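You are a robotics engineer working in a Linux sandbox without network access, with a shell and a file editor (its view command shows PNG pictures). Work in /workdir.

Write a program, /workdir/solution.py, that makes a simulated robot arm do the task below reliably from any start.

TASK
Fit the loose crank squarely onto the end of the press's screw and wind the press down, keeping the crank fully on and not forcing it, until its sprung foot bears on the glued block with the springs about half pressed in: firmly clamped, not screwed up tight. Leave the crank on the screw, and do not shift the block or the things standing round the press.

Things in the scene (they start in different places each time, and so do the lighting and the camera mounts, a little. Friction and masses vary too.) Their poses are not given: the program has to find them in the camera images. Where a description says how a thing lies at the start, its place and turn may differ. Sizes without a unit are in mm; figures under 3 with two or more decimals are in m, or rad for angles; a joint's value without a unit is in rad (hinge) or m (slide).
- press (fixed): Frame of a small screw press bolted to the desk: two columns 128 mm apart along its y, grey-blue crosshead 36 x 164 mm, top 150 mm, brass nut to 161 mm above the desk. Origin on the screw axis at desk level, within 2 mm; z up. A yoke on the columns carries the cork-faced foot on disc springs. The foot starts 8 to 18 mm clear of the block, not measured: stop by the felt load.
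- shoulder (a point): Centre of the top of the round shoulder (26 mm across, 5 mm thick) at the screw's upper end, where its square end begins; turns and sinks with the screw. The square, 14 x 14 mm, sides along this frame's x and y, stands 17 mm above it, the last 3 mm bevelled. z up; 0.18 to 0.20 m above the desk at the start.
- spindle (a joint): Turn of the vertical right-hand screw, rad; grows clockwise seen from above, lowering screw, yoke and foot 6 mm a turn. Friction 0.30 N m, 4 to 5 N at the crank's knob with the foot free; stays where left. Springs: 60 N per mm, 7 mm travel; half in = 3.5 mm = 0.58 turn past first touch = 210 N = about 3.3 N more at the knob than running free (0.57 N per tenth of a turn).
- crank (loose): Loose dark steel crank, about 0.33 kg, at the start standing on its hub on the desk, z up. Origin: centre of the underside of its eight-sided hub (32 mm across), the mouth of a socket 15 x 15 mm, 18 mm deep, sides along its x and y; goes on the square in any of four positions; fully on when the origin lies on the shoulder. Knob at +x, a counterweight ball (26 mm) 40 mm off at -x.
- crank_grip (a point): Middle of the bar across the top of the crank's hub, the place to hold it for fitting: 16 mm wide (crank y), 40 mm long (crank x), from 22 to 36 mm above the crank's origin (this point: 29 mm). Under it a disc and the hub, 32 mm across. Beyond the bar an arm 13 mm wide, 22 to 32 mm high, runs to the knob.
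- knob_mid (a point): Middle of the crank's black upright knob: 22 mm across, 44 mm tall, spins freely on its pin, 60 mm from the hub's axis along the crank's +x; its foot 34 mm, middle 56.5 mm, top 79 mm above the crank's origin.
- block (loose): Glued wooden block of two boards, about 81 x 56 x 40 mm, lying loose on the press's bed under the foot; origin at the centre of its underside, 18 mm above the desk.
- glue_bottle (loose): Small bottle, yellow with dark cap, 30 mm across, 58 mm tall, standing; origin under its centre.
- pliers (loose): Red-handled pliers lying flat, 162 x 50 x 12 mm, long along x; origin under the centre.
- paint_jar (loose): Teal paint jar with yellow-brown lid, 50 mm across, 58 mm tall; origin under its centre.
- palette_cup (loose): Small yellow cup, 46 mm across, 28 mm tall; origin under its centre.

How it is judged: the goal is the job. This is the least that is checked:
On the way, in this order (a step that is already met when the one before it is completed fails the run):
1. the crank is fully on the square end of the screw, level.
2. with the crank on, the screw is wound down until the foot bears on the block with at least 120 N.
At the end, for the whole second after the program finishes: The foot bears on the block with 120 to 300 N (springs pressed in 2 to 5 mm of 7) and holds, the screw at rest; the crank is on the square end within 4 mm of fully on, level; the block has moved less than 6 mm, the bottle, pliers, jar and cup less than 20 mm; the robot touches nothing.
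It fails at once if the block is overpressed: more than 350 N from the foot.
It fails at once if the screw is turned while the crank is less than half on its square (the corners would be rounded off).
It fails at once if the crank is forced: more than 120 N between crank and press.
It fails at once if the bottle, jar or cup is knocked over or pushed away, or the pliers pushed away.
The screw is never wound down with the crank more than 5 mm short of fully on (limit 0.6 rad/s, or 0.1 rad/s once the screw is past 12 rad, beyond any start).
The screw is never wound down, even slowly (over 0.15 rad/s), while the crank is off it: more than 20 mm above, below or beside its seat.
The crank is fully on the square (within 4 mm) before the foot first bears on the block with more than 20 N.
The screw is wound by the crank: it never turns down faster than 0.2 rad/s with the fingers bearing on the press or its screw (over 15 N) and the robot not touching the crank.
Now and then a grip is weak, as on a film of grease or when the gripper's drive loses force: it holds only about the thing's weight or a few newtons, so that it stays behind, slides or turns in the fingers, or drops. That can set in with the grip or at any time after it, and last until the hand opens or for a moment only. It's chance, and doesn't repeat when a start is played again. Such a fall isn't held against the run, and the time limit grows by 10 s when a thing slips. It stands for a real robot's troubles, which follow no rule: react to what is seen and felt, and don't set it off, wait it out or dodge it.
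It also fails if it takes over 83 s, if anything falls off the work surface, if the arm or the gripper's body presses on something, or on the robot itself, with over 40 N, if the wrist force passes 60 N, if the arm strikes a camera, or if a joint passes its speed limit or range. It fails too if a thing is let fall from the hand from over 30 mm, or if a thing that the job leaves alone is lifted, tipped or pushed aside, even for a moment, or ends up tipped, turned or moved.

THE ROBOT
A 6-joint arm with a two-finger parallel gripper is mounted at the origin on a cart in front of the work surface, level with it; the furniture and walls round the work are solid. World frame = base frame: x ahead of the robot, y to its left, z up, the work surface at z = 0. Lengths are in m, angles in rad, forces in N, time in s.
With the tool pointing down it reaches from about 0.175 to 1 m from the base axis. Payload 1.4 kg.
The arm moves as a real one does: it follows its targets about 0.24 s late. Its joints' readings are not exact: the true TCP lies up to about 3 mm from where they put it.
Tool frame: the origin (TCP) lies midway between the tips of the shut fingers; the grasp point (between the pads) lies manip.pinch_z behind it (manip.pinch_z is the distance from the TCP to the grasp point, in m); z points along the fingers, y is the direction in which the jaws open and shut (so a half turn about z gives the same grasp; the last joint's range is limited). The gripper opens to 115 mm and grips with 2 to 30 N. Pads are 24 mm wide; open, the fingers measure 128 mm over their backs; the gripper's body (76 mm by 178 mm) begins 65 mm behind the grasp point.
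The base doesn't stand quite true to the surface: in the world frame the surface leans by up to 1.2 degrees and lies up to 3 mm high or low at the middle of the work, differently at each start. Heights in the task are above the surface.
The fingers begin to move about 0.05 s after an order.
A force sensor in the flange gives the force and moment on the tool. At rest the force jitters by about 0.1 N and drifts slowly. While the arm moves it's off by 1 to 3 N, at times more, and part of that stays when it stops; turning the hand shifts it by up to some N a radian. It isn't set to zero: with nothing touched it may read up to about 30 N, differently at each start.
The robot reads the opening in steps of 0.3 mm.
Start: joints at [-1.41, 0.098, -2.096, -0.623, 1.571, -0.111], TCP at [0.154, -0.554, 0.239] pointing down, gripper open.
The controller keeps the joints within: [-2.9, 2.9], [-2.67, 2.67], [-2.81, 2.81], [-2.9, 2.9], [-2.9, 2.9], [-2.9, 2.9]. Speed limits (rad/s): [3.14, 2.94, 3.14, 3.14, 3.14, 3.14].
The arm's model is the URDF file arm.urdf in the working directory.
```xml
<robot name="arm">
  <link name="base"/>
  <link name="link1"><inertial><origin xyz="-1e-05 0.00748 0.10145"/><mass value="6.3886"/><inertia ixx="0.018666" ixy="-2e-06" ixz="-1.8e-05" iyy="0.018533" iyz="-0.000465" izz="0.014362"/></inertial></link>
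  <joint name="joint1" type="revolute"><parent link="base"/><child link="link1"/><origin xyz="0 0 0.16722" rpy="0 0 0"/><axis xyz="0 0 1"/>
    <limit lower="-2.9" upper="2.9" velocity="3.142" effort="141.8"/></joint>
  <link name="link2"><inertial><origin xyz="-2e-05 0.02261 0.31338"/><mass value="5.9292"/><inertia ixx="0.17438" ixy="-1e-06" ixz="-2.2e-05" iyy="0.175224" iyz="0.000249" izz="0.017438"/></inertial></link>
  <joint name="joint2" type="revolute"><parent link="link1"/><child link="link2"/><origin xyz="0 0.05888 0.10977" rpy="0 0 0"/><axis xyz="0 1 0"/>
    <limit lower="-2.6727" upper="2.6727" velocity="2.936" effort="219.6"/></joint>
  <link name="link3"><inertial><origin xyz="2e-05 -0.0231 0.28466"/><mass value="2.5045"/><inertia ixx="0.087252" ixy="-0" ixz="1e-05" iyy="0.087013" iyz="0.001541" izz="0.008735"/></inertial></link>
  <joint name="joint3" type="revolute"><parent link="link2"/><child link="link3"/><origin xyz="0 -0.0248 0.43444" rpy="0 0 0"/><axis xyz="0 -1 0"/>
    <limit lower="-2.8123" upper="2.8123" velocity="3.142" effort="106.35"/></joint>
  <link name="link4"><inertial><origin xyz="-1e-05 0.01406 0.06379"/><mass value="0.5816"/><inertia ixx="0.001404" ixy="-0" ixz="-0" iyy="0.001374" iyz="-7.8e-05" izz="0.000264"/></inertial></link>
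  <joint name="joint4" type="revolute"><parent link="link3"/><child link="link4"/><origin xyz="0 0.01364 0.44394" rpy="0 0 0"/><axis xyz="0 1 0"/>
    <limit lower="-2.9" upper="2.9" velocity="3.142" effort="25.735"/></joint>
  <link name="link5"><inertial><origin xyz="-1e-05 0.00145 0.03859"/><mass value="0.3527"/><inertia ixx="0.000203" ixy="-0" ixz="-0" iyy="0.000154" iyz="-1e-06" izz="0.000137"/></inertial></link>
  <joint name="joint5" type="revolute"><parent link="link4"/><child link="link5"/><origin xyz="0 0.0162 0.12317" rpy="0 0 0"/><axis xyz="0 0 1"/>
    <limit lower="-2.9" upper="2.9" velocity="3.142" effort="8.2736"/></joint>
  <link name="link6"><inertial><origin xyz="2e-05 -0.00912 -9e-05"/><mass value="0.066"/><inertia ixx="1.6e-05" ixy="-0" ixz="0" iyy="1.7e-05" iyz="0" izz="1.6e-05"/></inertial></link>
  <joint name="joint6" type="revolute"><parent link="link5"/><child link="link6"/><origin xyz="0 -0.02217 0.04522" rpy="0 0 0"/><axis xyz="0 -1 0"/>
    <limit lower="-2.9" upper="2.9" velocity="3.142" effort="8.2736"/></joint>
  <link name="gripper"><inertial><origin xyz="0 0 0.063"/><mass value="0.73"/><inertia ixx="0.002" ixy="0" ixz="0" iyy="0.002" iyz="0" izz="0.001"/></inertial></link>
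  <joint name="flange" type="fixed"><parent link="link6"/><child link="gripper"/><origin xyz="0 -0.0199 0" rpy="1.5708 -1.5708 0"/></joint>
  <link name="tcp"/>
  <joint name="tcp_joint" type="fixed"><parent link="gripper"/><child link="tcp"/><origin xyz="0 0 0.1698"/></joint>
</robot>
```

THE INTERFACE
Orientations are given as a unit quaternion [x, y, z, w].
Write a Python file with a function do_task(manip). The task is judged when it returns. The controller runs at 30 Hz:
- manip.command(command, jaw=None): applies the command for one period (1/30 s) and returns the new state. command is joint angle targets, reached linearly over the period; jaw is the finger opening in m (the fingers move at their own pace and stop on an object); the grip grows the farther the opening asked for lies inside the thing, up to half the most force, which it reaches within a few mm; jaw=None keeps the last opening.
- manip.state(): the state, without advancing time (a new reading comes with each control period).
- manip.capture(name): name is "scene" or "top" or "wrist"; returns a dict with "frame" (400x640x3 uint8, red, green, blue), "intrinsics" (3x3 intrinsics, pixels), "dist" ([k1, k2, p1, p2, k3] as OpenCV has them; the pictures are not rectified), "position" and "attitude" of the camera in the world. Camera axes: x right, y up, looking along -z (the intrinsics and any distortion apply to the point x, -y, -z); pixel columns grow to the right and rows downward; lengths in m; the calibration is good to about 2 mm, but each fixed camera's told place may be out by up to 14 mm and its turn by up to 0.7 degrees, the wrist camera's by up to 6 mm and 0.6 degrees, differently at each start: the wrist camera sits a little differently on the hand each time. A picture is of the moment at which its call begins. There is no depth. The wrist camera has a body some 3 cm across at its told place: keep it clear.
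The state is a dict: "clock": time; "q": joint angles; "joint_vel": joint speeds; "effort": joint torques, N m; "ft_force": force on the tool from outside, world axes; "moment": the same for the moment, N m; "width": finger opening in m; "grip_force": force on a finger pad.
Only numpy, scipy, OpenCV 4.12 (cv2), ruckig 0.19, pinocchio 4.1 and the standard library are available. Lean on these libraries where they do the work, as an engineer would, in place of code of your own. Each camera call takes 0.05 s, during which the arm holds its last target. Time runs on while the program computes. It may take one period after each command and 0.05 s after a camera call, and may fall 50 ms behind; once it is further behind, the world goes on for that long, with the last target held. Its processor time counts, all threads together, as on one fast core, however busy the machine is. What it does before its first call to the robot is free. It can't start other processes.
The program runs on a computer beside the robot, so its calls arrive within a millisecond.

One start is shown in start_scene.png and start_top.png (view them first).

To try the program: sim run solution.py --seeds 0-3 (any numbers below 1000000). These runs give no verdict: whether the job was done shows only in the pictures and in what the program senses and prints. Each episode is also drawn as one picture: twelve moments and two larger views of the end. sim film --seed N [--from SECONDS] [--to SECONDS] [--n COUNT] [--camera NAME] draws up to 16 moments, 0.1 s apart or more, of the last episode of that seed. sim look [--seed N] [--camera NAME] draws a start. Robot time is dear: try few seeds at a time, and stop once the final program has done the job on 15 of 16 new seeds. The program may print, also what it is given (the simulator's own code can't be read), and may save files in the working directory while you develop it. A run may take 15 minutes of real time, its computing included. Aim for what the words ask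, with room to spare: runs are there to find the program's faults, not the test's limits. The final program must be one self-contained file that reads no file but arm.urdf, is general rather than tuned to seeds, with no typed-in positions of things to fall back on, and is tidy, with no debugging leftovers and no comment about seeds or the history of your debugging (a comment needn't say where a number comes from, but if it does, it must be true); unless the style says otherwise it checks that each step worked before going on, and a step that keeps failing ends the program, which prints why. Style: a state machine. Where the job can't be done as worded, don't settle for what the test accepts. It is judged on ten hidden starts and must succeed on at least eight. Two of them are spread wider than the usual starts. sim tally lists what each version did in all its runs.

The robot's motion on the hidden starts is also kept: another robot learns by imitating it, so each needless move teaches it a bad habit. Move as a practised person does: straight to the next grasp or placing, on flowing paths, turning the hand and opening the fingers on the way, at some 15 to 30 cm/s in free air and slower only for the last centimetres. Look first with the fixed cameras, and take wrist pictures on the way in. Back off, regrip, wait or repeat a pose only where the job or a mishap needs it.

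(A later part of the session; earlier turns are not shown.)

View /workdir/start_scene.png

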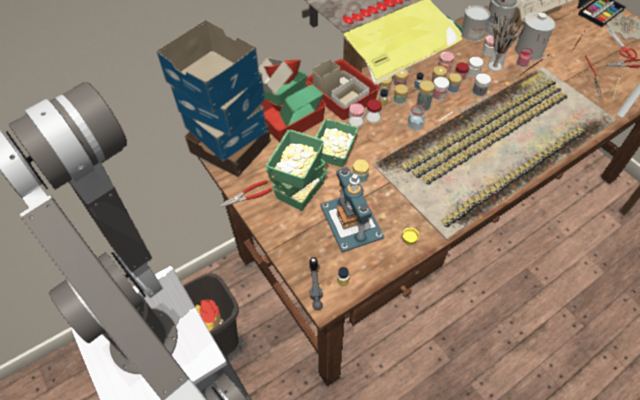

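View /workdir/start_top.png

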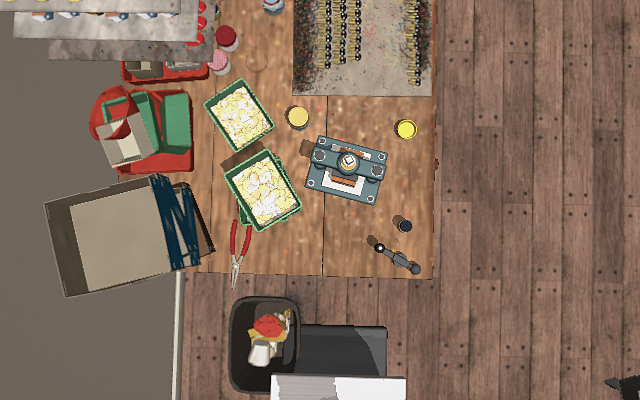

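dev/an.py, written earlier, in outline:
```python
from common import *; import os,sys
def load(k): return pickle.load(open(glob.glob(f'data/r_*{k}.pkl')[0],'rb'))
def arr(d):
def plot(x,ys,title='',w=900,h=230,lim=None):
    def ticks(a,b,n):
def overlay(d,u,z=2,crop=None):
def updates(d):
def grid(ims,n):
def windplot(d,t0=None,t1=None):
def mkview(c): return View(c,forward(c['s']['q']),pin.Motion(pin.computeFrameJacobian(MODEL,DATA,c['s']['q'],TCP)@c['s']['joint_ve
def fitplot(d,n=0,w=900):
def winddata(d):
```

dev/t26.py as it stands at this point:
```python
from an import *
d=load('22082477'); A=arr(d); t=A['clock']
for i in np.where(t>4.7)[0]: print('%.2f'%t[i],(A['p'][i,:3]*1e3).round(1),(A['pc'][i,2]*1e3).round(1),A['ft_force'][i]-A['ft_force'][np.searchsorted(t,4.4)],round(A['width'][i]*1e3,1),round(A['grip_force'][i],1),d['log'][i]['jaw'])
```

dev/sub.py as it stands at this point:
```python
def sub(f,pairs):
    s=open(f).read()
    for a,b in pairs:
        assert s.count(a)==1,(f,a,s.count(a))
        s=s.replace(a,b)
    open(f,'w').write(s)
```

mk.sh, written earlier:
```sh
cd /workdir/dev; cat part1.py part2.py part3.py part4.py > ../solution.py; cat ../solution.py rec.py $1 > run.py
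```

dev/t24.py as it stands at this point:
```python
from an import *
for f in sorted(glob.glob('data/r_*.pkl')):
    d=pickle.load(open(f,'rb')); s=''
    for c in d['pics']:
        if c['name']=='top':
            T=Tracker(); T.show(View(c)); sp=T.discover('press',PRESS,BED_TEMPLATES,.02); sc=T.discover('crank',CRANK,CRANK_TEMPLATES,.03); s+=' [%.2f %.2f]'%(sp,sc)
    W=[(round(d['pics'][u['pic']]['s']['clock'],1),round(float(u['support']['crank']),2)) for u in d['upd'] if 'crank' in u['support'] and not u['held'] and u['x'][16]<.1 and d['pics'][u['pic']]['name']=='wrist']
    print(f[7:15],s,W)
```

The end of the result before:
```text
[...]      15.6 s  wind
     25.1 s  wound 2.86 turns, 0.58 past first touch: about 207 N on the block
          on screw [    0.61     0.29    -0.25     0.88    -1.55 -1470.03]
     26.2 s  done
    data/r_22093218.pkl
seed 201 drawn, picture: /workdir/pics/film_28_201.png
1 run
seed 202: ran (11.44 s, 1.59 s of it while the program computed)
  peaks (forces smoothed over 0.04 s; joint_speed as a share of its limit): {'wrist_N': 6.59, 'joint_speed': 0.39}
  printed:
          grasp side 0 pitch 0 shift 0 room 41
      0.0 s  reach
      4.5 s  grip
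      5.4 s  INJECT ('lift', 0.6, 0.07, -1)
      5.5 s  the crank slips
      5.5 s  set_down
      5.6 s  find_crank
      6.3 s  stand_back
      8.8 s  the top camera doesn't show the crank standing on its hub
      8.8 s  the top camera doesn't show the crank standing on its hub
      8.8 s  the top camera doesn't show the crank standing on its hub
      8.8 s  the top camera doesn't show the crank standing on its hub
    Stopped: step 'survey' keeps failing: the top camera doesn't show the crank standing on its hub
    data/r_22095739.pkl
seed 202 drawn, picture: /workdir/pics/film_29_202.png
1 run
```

```bash
cd /workdir/dev; cat > t26.py <<'X'
from an import *
d=load('22095739'); A=arr(d); t=A['clock']
for i in np.where((t>5.3)&(t<6.2))[0]: print('%.2f'%t[i],(A['p'][i,:3]*1e3).round(1),(A['pc'][i,2]*1e3).round(1),A['ft_force'][i]-A['ft_force'][np.searchsorted(t,4.4)],round(A['width'][i]*1e3,1),round(A['grip_force'][i],1),d['log'][i]['jaw'])
W=[c for c in d['pics'] if c['name']=='wrist'][-1]['frame'][...,::-1]; Tp=d['pics'][-1]['frame'][...,::-1]
e=load('22980545' if 0 else '21980545'); W2=[c for c in e['pics'] if c['name']=='wrist' and c['s']['clock']>11][0]['frame'][...,::-1]; T2=[c for c in e['pics'] if c['name']=='top'][-1]['frame'][...,::-1]
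z=lambda a:cv2.resize(a,None,fx=1.5,fy=1.5,interpolation=cv2.INTER_CUBIC)
grid([z(W),z(Tp),z(W2),z(T2)],2)
X
python3 t26.py; cd ..; sim tally | tail -4
```

View /tmp/m.png

```text
5.33 [442.7 -54.2  30.7] 70.3 [-0.64 -0.43 -5.1 ] 15.8 15.0 0.006999999999999999
5.36 [442.4 -54.1  34.4] 78.2 [-0.06  0.05 -4.9 ] 15.8 15.0 0.006999999999999999
5.44 [442.7 -54.2  47.6] 90.5 [ 0.49  0.69 -4.11] 15.8 15.0 0.016785
5.47 [443.4 -54.4  54. ] 103.0 [ 0.25 -0.3  -1.42] 16.1 0.0 0.016785
5.51 [444.3 -54.7  60.5] 88.3 [ 0.65  0.15 -0.82] 16.4 0.0 0.016785
5.54 [444.6 -54.7  66.7] 88.2 [ 0.55 -0.46  0.23] 16.6 0.0 0.006999999999999999
5.58 [444.8 -54.8  72.8] 87.8 [ 0.58  1.16 -0.29] 16.1 0.0 0.006999999999999999
5.61 [445.4 -55.   78.5] 87.1 [-0.25 -0.02  0.32] 13.2 0.0 0.006999999999999999
5.64 [446.2 -55.2  83.2] 86.0 [-0.15 -0.62 -0.41] 10.0 0.0 0.006999999999999999
5.67 [446.8 -55.3  86.3] 85.1 [-0.01  0.2   0.41] 8.6 0.0 0.04
5.71 [446.8 -55.3  87.9] 85.1 [ 0.42 -0.24 -0.48] 8.6 0.0 0.04
5.74 [446.5 -55.3  88.2] 85.1 [ 0.26 -0.66 -0.51] 11.5 0.0 0.04
5.78 [446.  -55.1  87.6] 85.1 [ 0.27 -0.35 -0.39] 15.5 0.0 0.04
5.81 [445.6 -55.   86.8] 85.1 [ 0.57 -0.42 -0.13] 20.4 0.0 0.04
5.84 [445.2 -54.9  85.9] 85.1 [ 0.54 -0.42  0.16] 25.3 0.0 0.04
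5.88 [444.8 -54.8  85. ] 85.1 [ 0.47 -0.64 -0.6 ] 30.4 0.0 0.04
5.91 [444.5 -54.7  84.3] 85.1 [ 0.26 -0.72 -0.81] 35.0 0.0 0.04
5.94 [444.3 -54.7  83.8] 85.1 [ 0.72 -1.06 -1.18] 37.6 0.0 0.04
5.97 [444.2 -54.6  83.6] 85.1 [ 0.78 -0.97 -1.21] 38.7 0.0 0.04
6.01 [444.2 -54.6  83.5] 85.1 [ 0.36 -1.04 -0.8 ] 39.3 0.0 0.04
6.04 [444.2 -54.7  83.6] 85.1 [ 0.68 -0.84 -0.86] 39.6 0.0 0.04
6.08 [444.2 -54.7  83.5] 85.1 [ 0.35 -1.07 -1.02] 39.9 0.0 0.04
6.11 [444.2 -54.6  83.6] 85.1 [ 0.4  -1.18 -0.59] 39.9 0.0 0.04
6.14 [444.2 -54.7  83.6] 85.1 [ 0.67 -0.81 -1.  ] 39.9 0.0 0.04
6.17 [444.2 -54.7  83.7] 85.1 [ 0.69 -1.16 -1.02] 39.9 0.0 0.04
version 12, dev/if.py: 1 runs, on seeds 201; peak wrist force 61 N, highest fall 2 mm, largest shift of a thing to be left alone 0 mm
version 13, dev/if.py: 1 runs, on seeds 201; peak wrist force 12 N, highest fall 2 mm, largest shift of a thing to be left alone 0 mm
version 14, dev/ig.py: 1 runs, on seeds 202; peak wrist force 7 N, highest fall 695 mm, largest shift of a thing to be left alone 0 mm
The program as it stands hasn't run.
```

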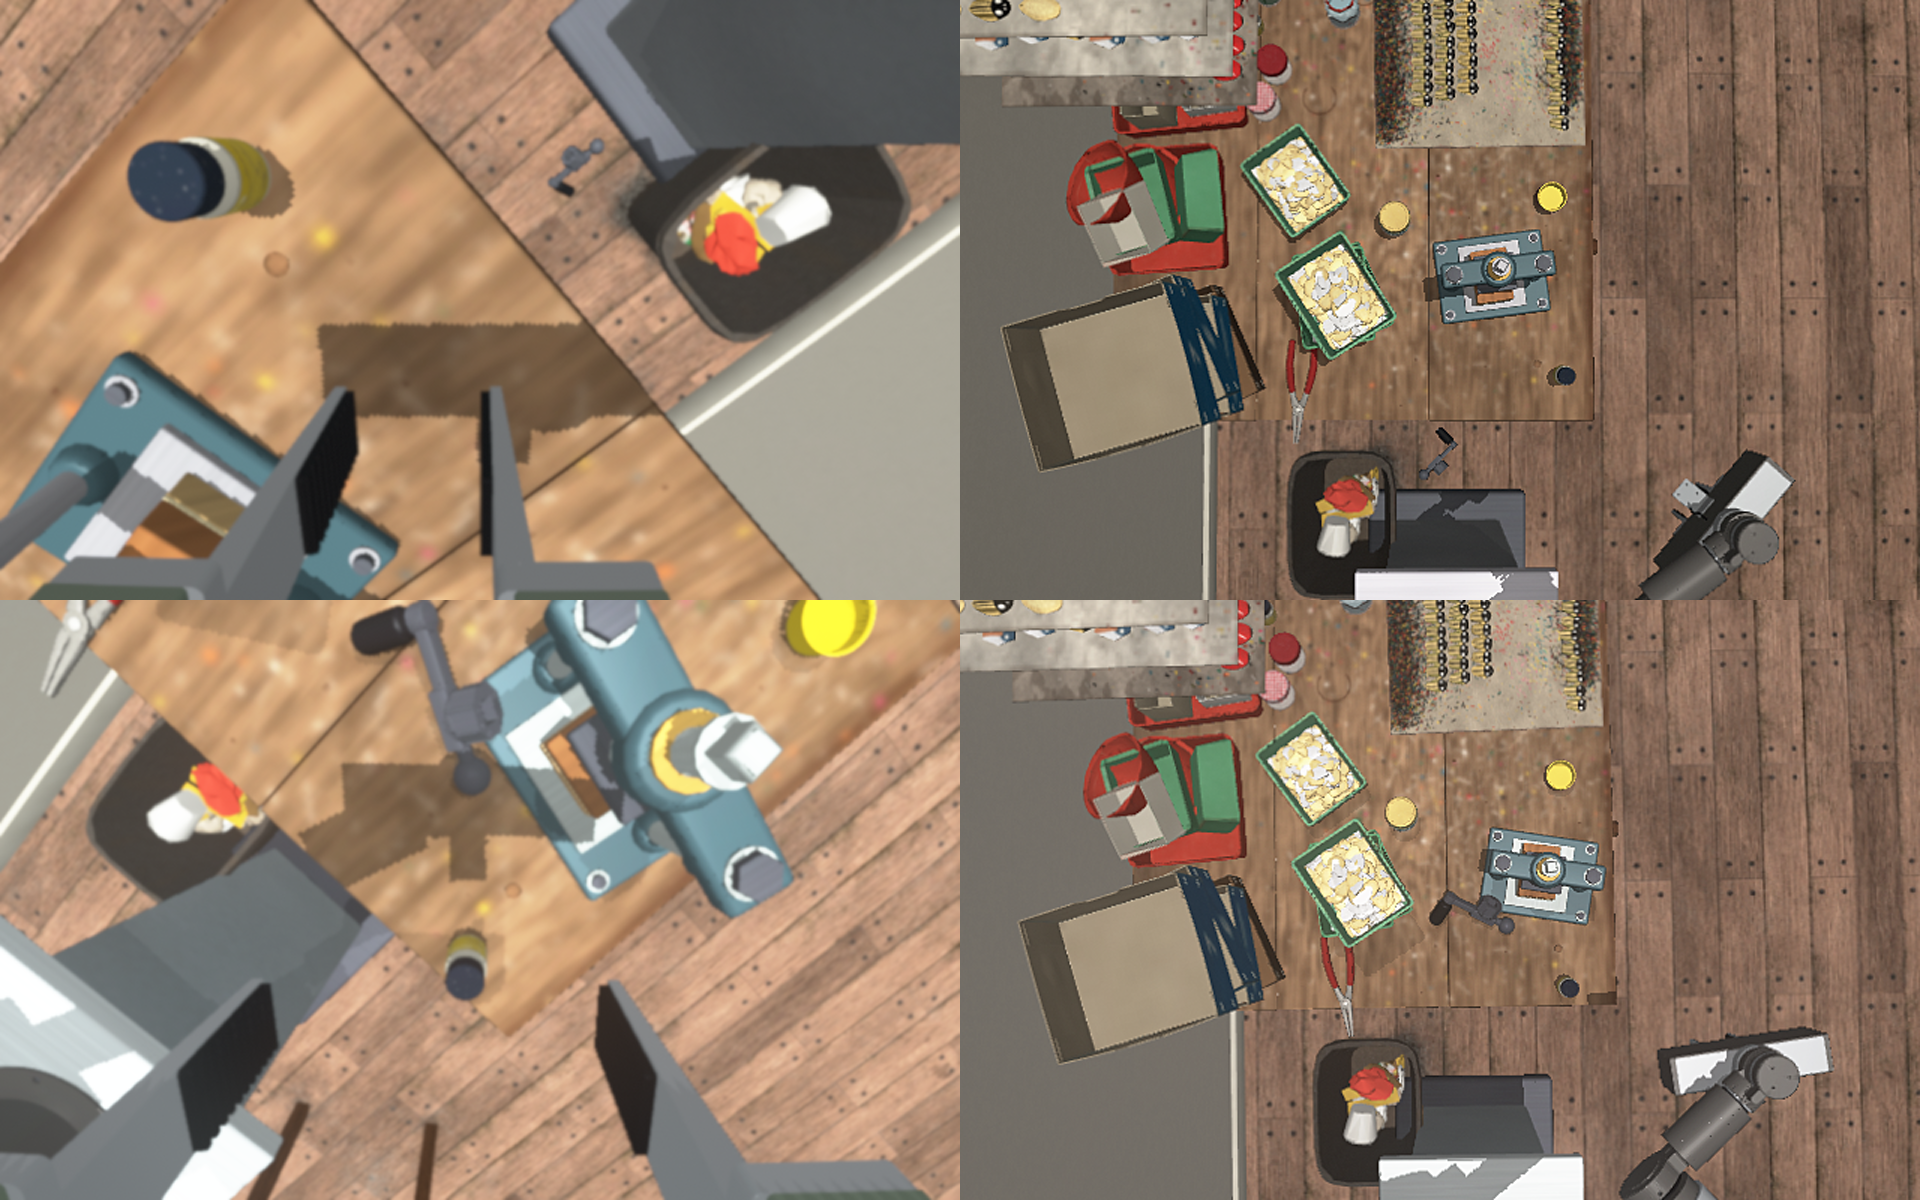

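```bash
cd /workdir; sim film --seed 202 --from 5.4 --to 6.2 --n 9 --camera wrist
```

```text
picture: /workdir/pics/part_3_202.png
```

View /workdir/pics/part_3_202.png

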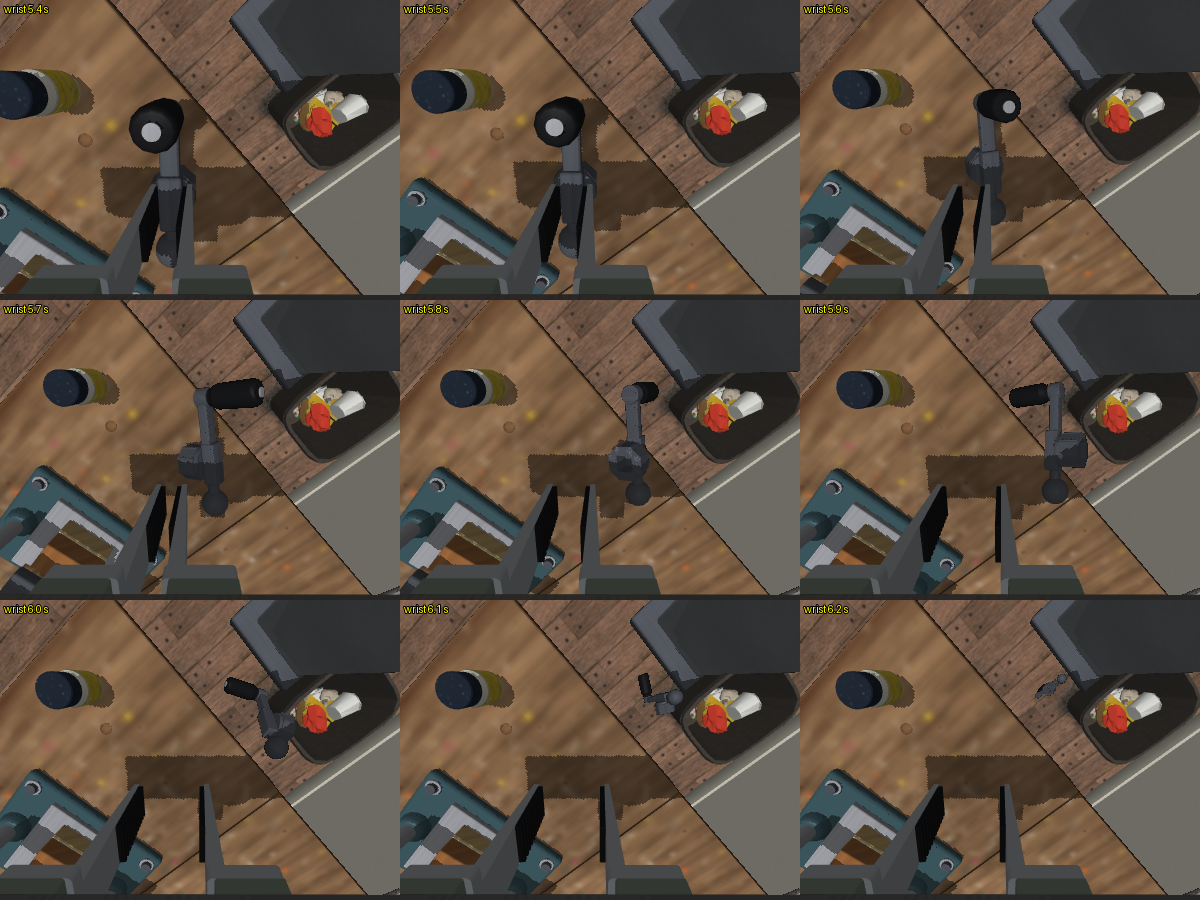

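```bash
cd /workdir/dev; cat > t27.py <<'X'
from an import *
for f in sorted(glob.glob('data/r_*.pkl')):
    d=pickle.load(open(f,'rb')); N=[b for a,b in d['notes']]
    if N.count('wind')!=1 or 'leave' not in N: continue
    tn,ft,mr,fr,fz=winddata(d); g=LoadGauge(); past=[]
    for a,p in zip(tn*TURN,(ft+mr)/2): g.add(a,p); past.append((a-g.touch())/TURN)
    past=np.array(past); x,y,t0,sl,end=truth(d)
    print(f[7:15],'free push %.1f'%np.mean((ft+mr)[tn<t0]/2),'worst false past %.2f'%past[tn<t0].max(),'independent past %.2f'%(end-t0),'gauge %.2f'%past[-1])
X
python3 t27.py; sed -n '/^# -* the job/,$p' ../solution.py | sed -n 1,140p
```

```text
21918538 free push 4.9 worst false past 0.15 independent past 0.56 gauge 0.56
21920615 free push 4.9 worst false past 0.11 independent past 0.67 gauge 0.59
21921090 free push 4.9 worst false past 0.12 independent past 0.62 gauge 0.58
21921294 free push 4.9 worst false past 0.14 independent past 0.58 gauge 0.56
21947949 free push 4.9 worst false past 0.08 independent past 0.60 gauge 0.56
21947996 free push 4.9 worst false past 0.16 independent past 0.64 gauge 0.56
21949607 free push 4.9 worst false past 0.14 independent past 0.53 gauge 0.53
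21949898 free push 4.9 worst false past 0.17 independent past 0.48 gauge 0.55
21986567 free push 4.9 worst false past 0.08 independent past 0.50 gauge 0.55
22046706 free push 4.9 worst false past 0.14 independent past 0.54 gauge 0.56
22046797 free push 4.9 worst false past 0.16 independent past 0.57 gauge 0.55
22047528 free push 4.9 worst false past 0.09 independent past 0.65 gauge 0.55
22048480 free push 4.9 worst false past 0.13 independent past 0.65 gauge 0.57
# ---------------------------------------------------------------- the job

BAR, KNOB = 16 * MM, 22 * MM  # widths between the pads
SQUARE_HEIGHT = 17 * MM
CARRY_HEIGHT = SQUARE_HEIGHT + 20 * MM  # of the crank above its seat
KNOB_GRIP_HEIGHT = 43 * MM  # of the fingertips above the crank's origin: clear of its bar and ball
SOCKET_LEVER = 0.204  # from the flange down to the socket, where the push on the knob is borne
OVER_KNOB = 50 * MM  # from there to well above the knob
FIT_OFFSETS = [(0, 0, 0), (0, 0, 0), (1.5, 0, 0), (-1.5, 0, 0), (0, 1.5, 0), (0, -1.5, 0),
               (1.5, 1.5, 3), (-1.5, -1.5, -3), (1.5, -1.5, -3), (-1.5, 1.5, 3)]  # mm, mm, degrees, try by try


def raised(pose, height):
    return pose + np.array([0, 0, height, 0, 0, 0])


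def beyond(value, slack):
    return np.sign(value) * np.maximum(abs(value) - slack, 0)


class Job:
    """The state machine. Each state is a method that checks its outcome and returns the next state.

    Without mishaps: calibrate, survey, reach, grip, lift, transfer, fit, let_go, take_knob, wind, leave.
    """

    MAX_VISITS = {"fit": len(FIT_OFFSETS), "take_knob": 8, "wind": 8, "find_knob": 8}  # 5 for the others

    def __init__(self, manip):
        self.arm = Arm(manip)
        self.tracker = Tracker()
        self.gauge = LoadGauge()
        self.visits = Counter()
        self.trouble = None
        self.last_picture = -np.inf
        self.home = self.arm.goal
        self.grasp = None
        self.pick_pose = None  # of the hand where it took the crank from the desk
        self.grip_pose = None  # of the crank in the hand, as it was gripped
        self.quarter = 0  # which of its four positions on the square the crank takes
        self.first_yaw = None  # of the crank before the winding
        self.wrench_zero = None

    def run(self):
        state = self.calibrate
        while state:
            name = state.__name__
            self.visits[name] += 1
            if self.visits[name] > self.MAX_VISITS.get(name, 5):
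                raise Failure(f"step '{name}' keeps failing: {self.trouble}")
            self.say(name)
            state = state()

    def say(self, text):
        print(f"{self.arm.clock:5.1f} s  {text}")

    def mishap(self, trouble, state):
        self.trouble = trouble
        self.say(trouble)
        return state

    def picture(self, interval=0.0):
        """Take a wrist picture for the tracker, unless the last one is more recent than interval."""
        if self.arm.clock - self.last_picture < interval:
            return False
        self.last_picture = self.arm.clock
        self.tracker.show(self.arm.picture("wrist"))
        return True

    # ---- fetching the crank

    def calibrate(self):
        """Find how the wrist camera sits on the hand, from the pads in its picture."""
        self.picture()
        depths = [[0, 0, depth * MM, 0, 0, 0] for depth in (-3, 1, 5)]
        if not self.tracker.fit_best("hand", MOUNT, depths, [3 * MM] * 3 + [0.006] * 3):
            return self.mishap("the wrist camera doesn't show the pads", self.calibrate)
        return self.survey

    def survey(self):
        """Find the press and the crank with the top camera, and choose the grasp."""
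        tracker = self.tracker
        tracker.held = False
        tracker.show(self.arm.picture("top"))
        if not tracker.discover("press", PRESS, BED_TEMPLATES, 0.02):
            return self.mishap("the top camera doesn't show the press", self.survey)
        if tracker.discover("crank", CRANK, CRANK_TEMPLATES, 0.03) < 0.8:  # one on its side matches in part
            return self.mishap("the top camera doesn't show the crank standing on its hub", self.survey)
        view = tracker.corrected_view()
        tracker.assume([SQUARE], square_yaw(view, tracker.placement("screw").translation + [0, 0, 12 * MM]), 0.12)
        crank = tracker.placement("crank")
        self.grasp, room = choose_grasp(crank, Obstacles(view, tracker.placement("press"), crank), self.arm.goal[5])
        if room < 0:
            return self.mishap("there is no room for the hand round the crank", self.survey)
        return self.reach

    def reach(self):
        """Go over the crank and down round its bar, correcting the aim by wrist pictures on the way."""
        arm, tracker = self.arm, self.tracker
        yaw = wrap(tracker.x[CRANK][5] + self.grasp.side)

        def target(height=0.0):
            return raised(pose_of(tracker.placement("crank") * self.grasp.tool() * FLIP, yaw), height)

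        arm.jaw = self.grasp.opening
        height = max(arm.goal[2] - target()[2], 0.0)
        arm.move(target(height), 0.3)
        seen = tracker.sigma(CRANK)[0] < 3 * MM
        for lower, speed, overlap in ((0.13, 0.2, 0.55), (0.01, 0.2, 0.5), (0.0, 0.04, 0.3), (np.inf, 0, 0)):
            while arm.time_left > overlap or (height <= 0.13 and not seen):
                arm.step()
                away = arm.pose - target()
                if away[2] < 0.13 and arm.bumped:
                    arm.halt()
                    return self.mishap("the hand met something on its way down", self.stand_back)
                if np.hypot(*away[:2]) < 0.12 and (away[2] > 0.05 or not seen) and self.picture(0.26):
                    if tracker.fit("crank"):
                        seen = True
                        tracker.fit_press_and_screw()
                        arm.move(target(height), 0.1, at_least=0.3)
                    elif not seen and not arm.strokes:
                        return self.mishap("the wrist camera doesn't show the crank on its hub", self.stand_back)
            if lower < height:
                height = lower
                arm.move(target(height), speed)
        arm.arrive(2.5 * MM)
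        return self.grip

    def grip(self):
        """Close on the bar and measure how the crank sits in the hand."""
        arm, tracker = self.arm, self.tracker
        firm = arm.close_on(BAR)
        if tracker.x[CRANK][2] < 0.1:
            self.pick_pose = arm.goal
        held = pose_of((arm.tool * FLIP).actInv(tracker.placement("crank")), self.grasp.side)
        held[[1, 3, 5]] = 0, 0, self.grasp.side  # the jaws centre the bar and set it square
        tracker.held = True
        tracker.assume(CRANK, held, [0.7 * MM + abs(self.grasp.shift) / 8, 0.4 * MM, 0.3 * MM, 0.006, 0.003, 0.02])
        if not firm:
            return self.mishap("the grip on the bar isn't firm", self.find_crank)
```

```bash
cd /workdir/dev; python3 - <<'X'
from sub import sub
sub('part4.py',[('''SOCKET_LEVER = 0.204  # from the flange down to the socket, where the push on the knob is borne
OVER_KNOB = 50 * MM  # from there to well above the knob
''','''OVER_KNOB = 50 * MM  # from there to well above the knob
SOCKET_LEVER = 0.204  # from the flange down to the socket, where the push on the knob is borne
''')])
X
sh mk.sh; cd ..; python3 - <<'X'
import ast,re,collections
s=open('solution.py').read(); t=ast.parse(s)
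names=set()
for n in ast.walk(t):
    if isinstance(n,(ast.FunctionDef,ast.ClassDef)): names.add(n.name)
    if isinstance(n,ast.Name) and isinstance(n.ctx,ast.Store): names.add(n.id)
    if isinstance(n,ast.Attribute) and isinstance(n.ctx,ast.Store): names.add(n.attr)
    if isinstance(n,ast.alias): names.add(n.asname or n.name)
print([n for n in names if len(re.findall(r'\b'+n+r'\b',s))<2], max(map(len,s.splitlines())))
X
sim run solution.py --seeds 5000-5003 | grep -v -E "  (calibrate|survey|reach|grip|lift|transfer|let_go|take_knob|leave)$"
```

```text
['minimum_duration', 'max_jerk', 'current_position', 'do_task', 'target_position', 'max_velocity', 'max_acceleration'] 119
seed 5000: ran (23.63 s, 0.45 s of it while the program computed)
  peaks (forces smoothed over 0.04 s; joint_speed as a share of its limit): {'wrist_N': 15.26, 'joint_speed': 0.25}
  printed:
      7.5 s  fit
     10.8 s  wind
     21.2 s  wound 2.96 turns, 0.57 past first touch: about 207 N on the block
     22.3 s  done
seed 5001: ran (23.54 s, 0.42 s of it while the program computed)
  peaks (forces smoothed over 0.04 s; joint_speed as a share of its limit): {'wrist_N': 15.01, 'joint_speed': 0.36}
  printed:
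      7.1 s  fit
     10.6 s  wind
     21.1 s  wound 3.00 turns, 0.57 past first touch: about 206 N on the block
     22.2 s  done
seed 5002: ran (23.56 s, 0.41 s of it while the program computed)
  peaks (forces smoothed over 0.04 s; joint_speed as a share of its limit): {'wrist_N': 20.0, 'joint_speed': 0.28}
  printed:
      7.4 s  fit
     10.9 s  wind
     21.1 s  wound 2.91 turns, 0.57 past first touch: about 207 N on the block
     22.2 s  done
seed 5003: ran (24.73 s, 0.43 s of it while the program computed)
  peaks (forces smoothed over 0.04 s; joint_speed as a share of its limit): {'wrist_N': 19.88, 'joint_speed': 0.5}
  printed:
      7.4 s  fit
     10.8 s  wind
     22.3 s  wound 3.32 turns, 0.57 past first touch: about 207 N on the block
     23.4 s  done
seed 5000 drawn, picture: /workdir/pics/film_33_5000.png
seed 5001 drawn, picture: /workdir/pics/film_33_5001.png
seed 5002 drawn, picture: /workdir/pics/film_33_5002.png
seed 5003 drawn, picture: /workdir/pics/film_33_5003.png
4 run
```

View /workdir/pics/film_33_5003.png

```bash
cd /workdir; sim run solution.py --seeds 5004-5007 | grep -v -E "  (calibrate|survey|reach|grip|lift|transfer|let_go|take_knob|leave)$"
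```

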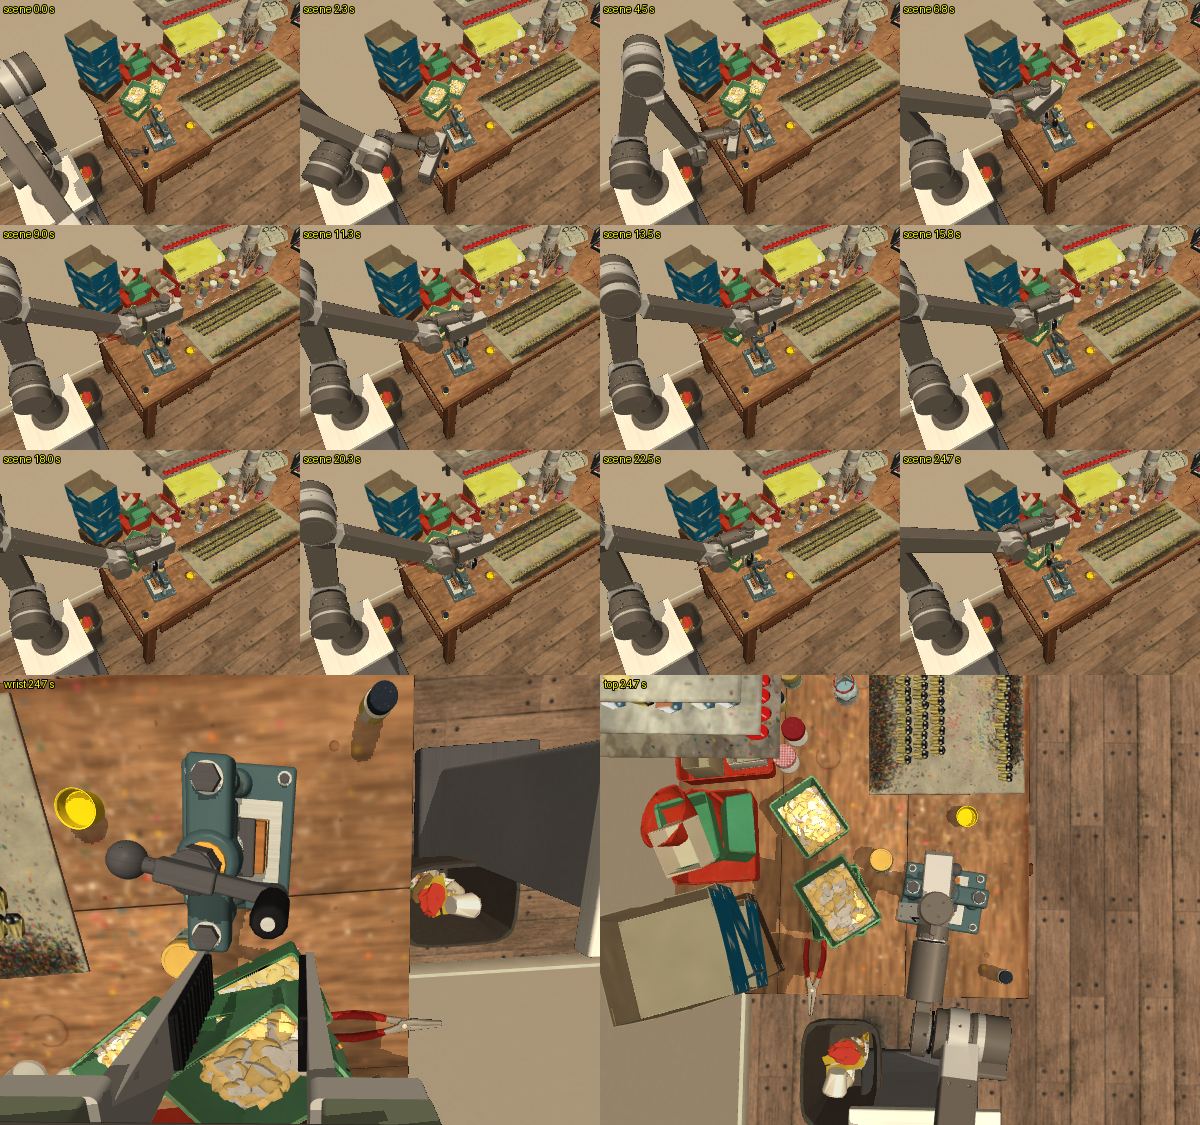

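```text
seed 5004: ran (23.75 s, 0.37 s of it while the program computed)
  peaks (forces smoothed over 0.04 s; joint_speed as a share of its limit): {'wrist_N': 19.82, 'joint_speed': 0.5}
  printed:
      7.8 s  fit
     11.5 s  wind
     21.3 s  wound 2.83 turns, 0.57 past first touch: about 207 N on the block
     22.4 s  done
seed 5005: ran (21.97 s, 0.38 s of it while the program computed)
  peaks (forces smoothed over 0.04 s; joint_speed as a share of its limit): {'wrist_N': 11.51, 'joint_speed': 0.38}
  printed:
      7.2 s  fit
     10.8 s  wind
     19.5 s  wound 2.47 turns, 0.57 past first touch: about 207 N on the block
     20.6 s  done
seed 5006: ran (21.86 s, 0.41 s of it while the program computed)
  peaks (forces smoothed over 0.04 s; joint_speed as a share of its limit): {'wrist_N': 10.48, 'joint_speed': 0.34}
  printed:
      7.4 s  fit
     10.7 s  wind
     19.4 s  wound 2.47 turns, 0.58 past first touch: about 207 N on the block
     20.5 s  done
seed 5007: ran (23.98 s, 0.38 s of it while the program computed)
  peaks (forces smoothed over 0.04 s; joint_speed as a share of its limit): {'wrist_N': 10.67, 'joint_speed': 0.5}
  printed:
      7.8 s  fit
     11.4 s  wind
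     21.5 s  wound 2.92 turns, 0.57 past first touch: about 206 N on the block
     22.6 s  done
seed 5004 drawn, picture: /workdir/pics/film_37_5004.png
seed 5005 drawn, picture: /workdir/pics/film_37_5005.png
seed 5006 drawn, picture: /workdir/pics/film_37_5006.png
seed 5007 drawn, picture: /workdir/pics/film_37_5007.png
4 run
```

```bash
cd /workdir; sim run solution.py --seeds 5008-5011 | grep -v -E "  (calibrate|survey|reach|grip|lift|transfer|let_go|take_knob|leave)$"
```

```text
seed 5008: ran (24.63 s, 0.37 s of it while the program computed)
  peaks (forces smoothed over 0.04 s; joint_speed as a share of its limit): {'wrist_N': 11.89, 'joint_speed': 0.32}
  printed:
      7.2 s  fit
     10.5 s  wind
     22.2 s  wound 3.37 turns, 0.57 past first touch: about 206 N on the block
     23.3 s  done
seed 5009: ran (21.39 s, 0.39 s of it while the program computed)
  peaks (forces smoothed over 0.04 s; joint_speed as a share of its limit): {'wrist_N': 19.39, 'joint_speed': 0.38}
  printed:
      7.8 s  fit
     11.6 s  wind
     18.9 s  wound 2.04 turns, 0.58 past first touch: about 208 N on the block
     20.0 s  done
seed 5010: ran (24.39 s, 0.44 s of it while the program computed)
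  peaks (forces smoothed over 0.04 s; joint_speed as a share of its limit): {'wrist_N': 17.74, 'joint_speed': 0.33}
  printed:
      7.6 s  fit
     11.8 s  wind
     21.9 s  wound 2.91 turns, 0.57 past first touch: about 206 N on the block
     23.0 s  done
seed 5011: ran (22.87 s, 0.4 s of it while the program computed)
  peaks (forces smoothed over 0.04 s; joint_speed as a share of its limit): {'wrist_N': 9.86, 'joint_speed': 0.49}
  printed:
      7.6 s  fit
     11.1 s  wind
     20.4 s  wound 2.60 turns, 0.57 past first touch: about 207 N on the block
     21.5 s  done
seed 5008 drawn, picture: /workdir/pics/film_41_5008.png
seed 5009 drawn, picture: /workdir/pics/film_41_5009.png
seed 5010 drawn, picture: /workdir/pics/film_41_5010.png
seed 5011 drawn, picture: /workdir/pics/film_41_5011.png
4 run
```

```bash
cd /workdir; sim run solution.py --seeds 5012-5015 | grep -v -E "  (calibrate|survey|reach|grip|lift|transfer|let_go|take_knob|leave)$"; sim tally; python3 - <<'X'
import cv2,glob,numpy as np
ims=[]
for s in range(5000,5016):
    im=cv2.imread(glob.glob(f'pics/film_*_{s}.png')[0])[675:,:600]; im=cv2.resize(im,(480,360),interpolation=cv2.INTER_AREA); cv2.putText(im,str(s),(400,20),0,.7,(255,255,255),2); ims.append(im)
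cv2.imwrite('/tmp/m.png',np.vstack([np.hstack(ims[i:i+4]) for i in range(0,16,4)]))
X
```

View /tmp/m.png

```text
seed 5012: ran (21.91 s, 0.42 s of it while the program computed)
  peaks (forces smoothed over 0.04 s; joint_speed as a share of its limit): {'wrist_N': 21.05, 'joint_speed': 0.3}
  printed:
      7.2 s  fit
     10.7 s  wind
     19.5 s  wound 2.45 turns, 0.57 past first touch: about 204 N on the block
     20.6 s  done
seed 5013: ran (29.37 s, 0.45 s of it while the program computed)
  peaks (forces smoothed over 0.04 s; joint_speed as a share of its limit): {'wrist_N': 24.45, 'joint_speed': 0.28}
  printed:
      7.3 s  fit
     11.2 s  the socket stuck 4 mm above its seat
     11.2 s  peek
     12.3 s  the crank has shifted in the fingers
     12.9 s  fit
     16.5 s  wind
     26.9 s  wound 3.00 turns, 0.57 past first touch: about 206 N on the block
     28.0 s  done
seed 5014: ran (22.59 s, 0.44 s of it while the program computed)
  peaks (forces smoothed over 0.04 s; joint_speed as a share of its limit): {'wrist_N': 10.63, 'joint_speed': 0.46}
  printed:
      7.8 s  fit
     11.1 s  wind
     20.1 s  wound 2.57 turns, 0.58 past first touch: about 207 N on the block
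     21.2 s  done
seed 5015: ran (24.01 s, 0.42 s of it while the program computed)
  peaks (forces smoothed over 0.04 s; joint_speed as a share of its limit): {'wrist_N': 16.81, 'joint_speed': 0.49}
  printed:
      7.4 s  fit
     10.7 s  wind
     21.6 s  wound 3.15 turns, 0.58 past first touch: about 208 N on the block
     22.7 s  done
seed 5012 drawn, picture: /workdir/pics/film_45_5012.png
seed 5013 drawn, picture: /workdir/pics/film_45_5013.png
seed 5014 drawn, picture: /workdir/pics/film_45_5014.png
seed 5015 drawn, picture: /workdir/pics/film_45_5015.png
4 run
versions 1-3: 7 runs
version 4, dev/run.py: 4 runs, on seeds 106,120,131-132; peak wrist force 22 N, highest fall 0 mm, largest shift of a thing to be left alone 0 mm
version 5, dev/run.py: 6 runs, on seeds 10-12,121,124,131; peak wrist force 20 N, highest fall 0 mm, largest shift of a thing to be left alone 0 mm
version 6, dev/ia.py: 1 runs, on seeds 12; peak wrist force 14 N, highest fall 0 mm, largest shift of a thing to be left alone 0 mm
version 7, dev/ib.py: 1 runs, on seeds 121; peak wrist force 37 N, highest fall 855 mm, largest shift of a thing to be left alone 0 mm
version 8, dev/ic.py: 1 runs, on seeds 13; peak wrist force 38 N, highest fall 168 mm, largest shift of a thing to be left alone 0 mm
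version 9, dev/id.py: 1 runs, on seeds 14; peak wrist force 14 N, highest fall 7 mm, largest shift of a thing to be left alone 0 mm
version 10, dev/run.py: 4 runs, on seeds 200-203; peak wrist force 20 N, highest fall 0 mm, largest shift of a thing to be left alone 0 mm
version 11, dev/ie.py: 1 runs, on seeds 203; peak wrist force 10 N, highest fall 0 mm, largest shift of a thing to be left alone 0 mm
version 12, dev/if.py: 1 runs, on seeds 201; peak wrist force 61 N, highest fall 2 mm, largest shift of a thing to be left alone 0 mm
version 13, dev/if.py: 1 runs, on seeds 201; peak wrist force 12 N, highest fall 2 mm, largest shift of a thing to be left alone 0 mm
version 14, dev/ig.py: 1 runs, on seeds 202; peak wrist force 7 N, highest fall 695 mm, largest shift of a thing to be left alone 0 mm
version 15, solution.py as it stands: 16 runs, on seeds 5000-5015; peak wrist force 24 N, highest fall 0 mm, largest shift of a thing to be left alone 0 mm
```

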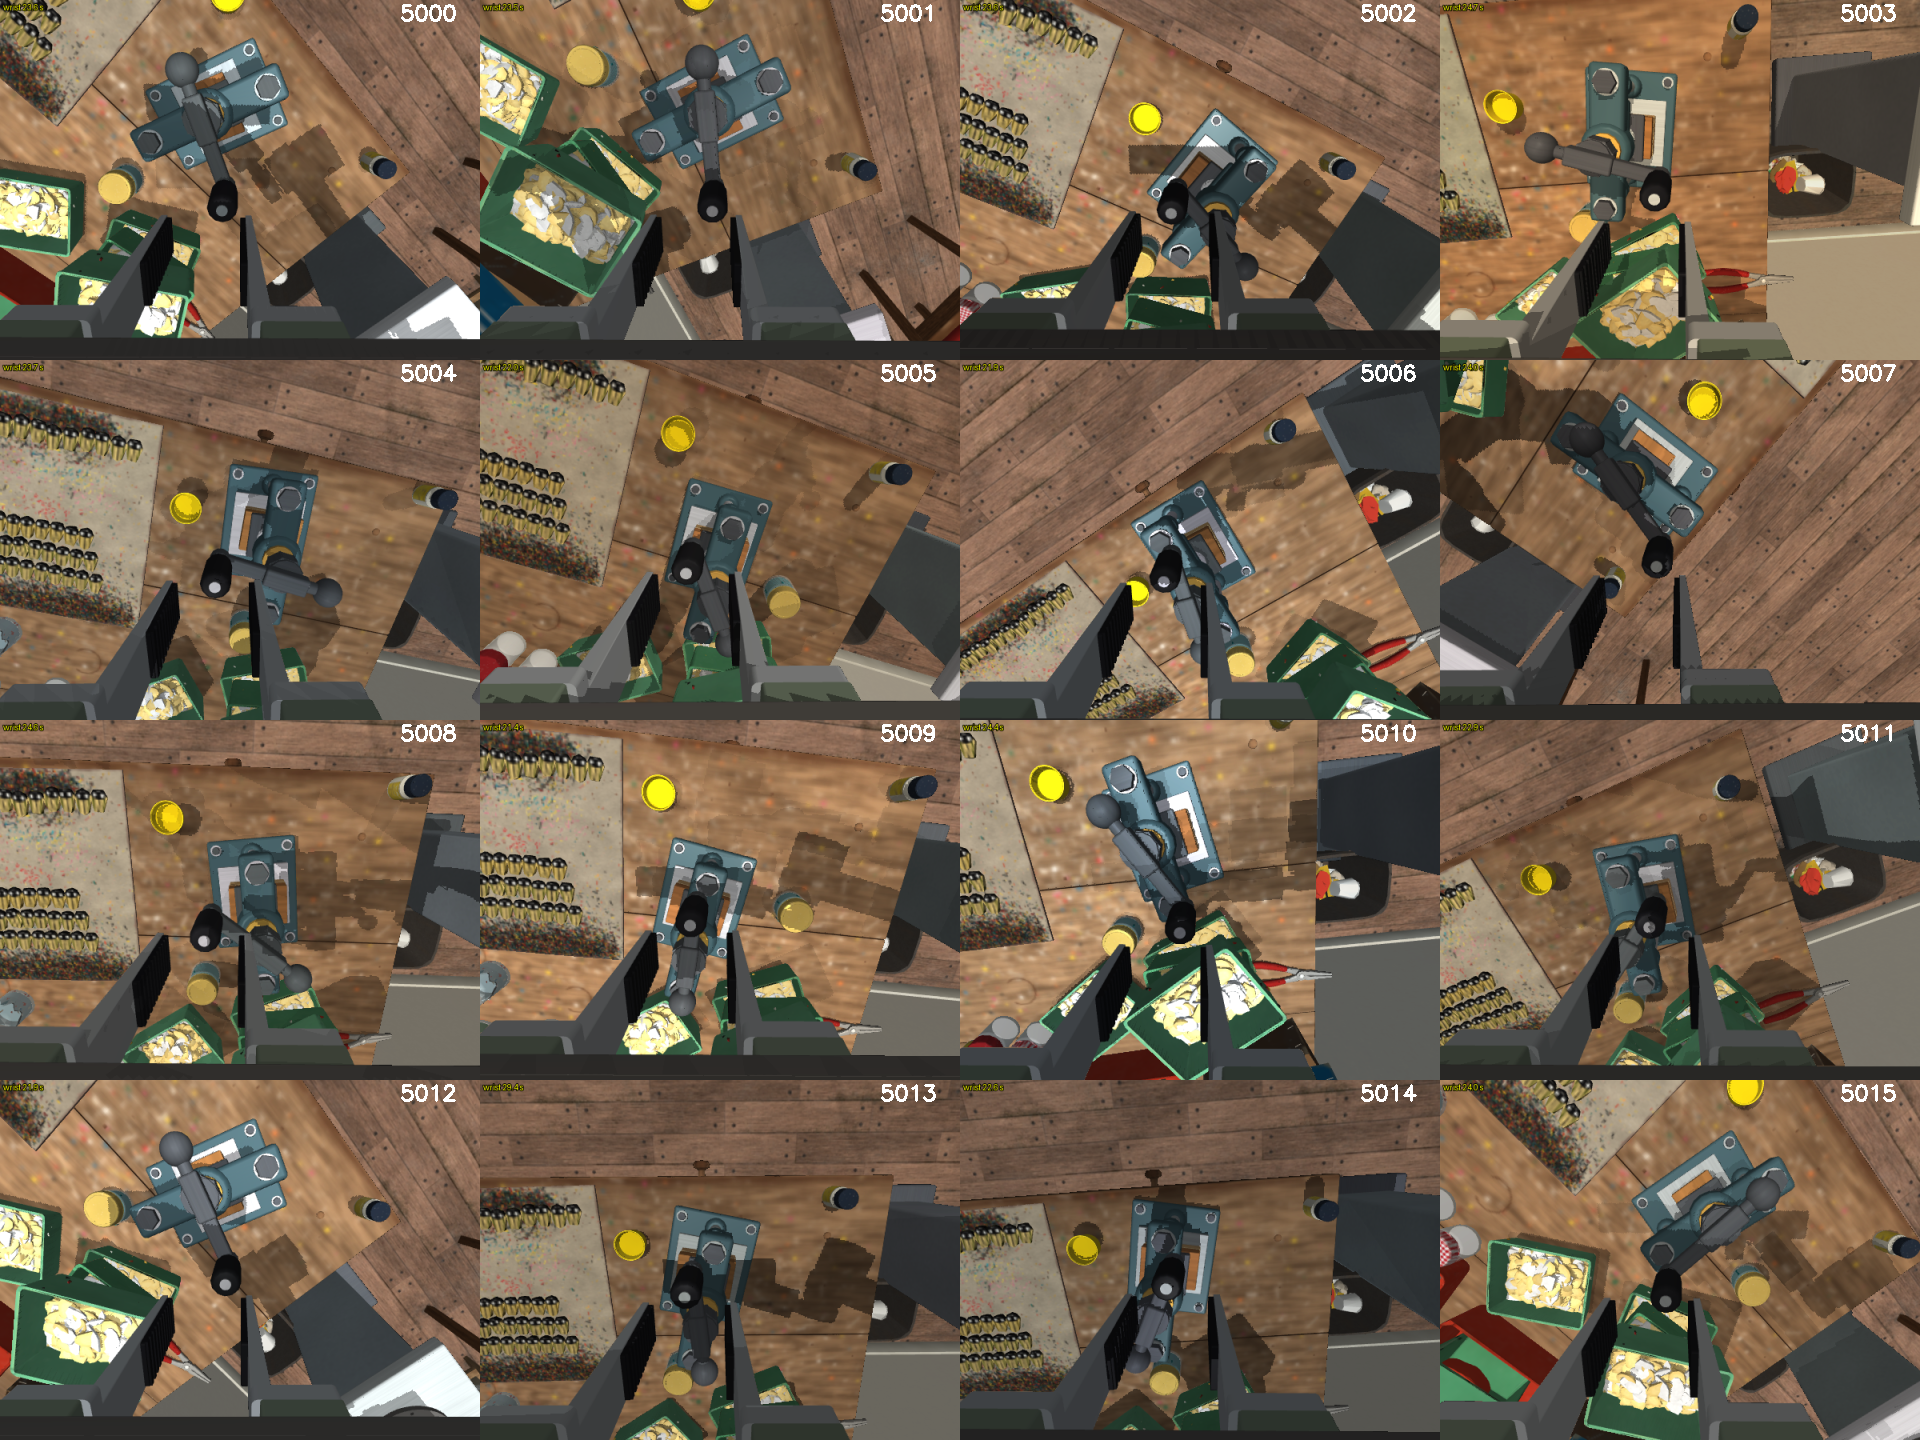

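```bash
cd /workdir; grep -n -i -E "seed|debug|pickle|open\(\"|imwrite|TODO" solution.py; grep -n "print(\|buildModel" solution.py; wc -l solution.py; sim tally | tail -1
```

```text
513:MODEL = pin.buildModelFromUrdf("arm.urdf")
772:        print(f"{self.arm.clock:5.1f} s  {text}")
1164:        print("Stopped:", failure)
1164 solution.py
version 15, solution.py as it stands: 16 runs, on seeds 5000-5015; peak wrist force 24 N, highest fall 0 mm, largest shift of a thing to be left alone 0 mm
```

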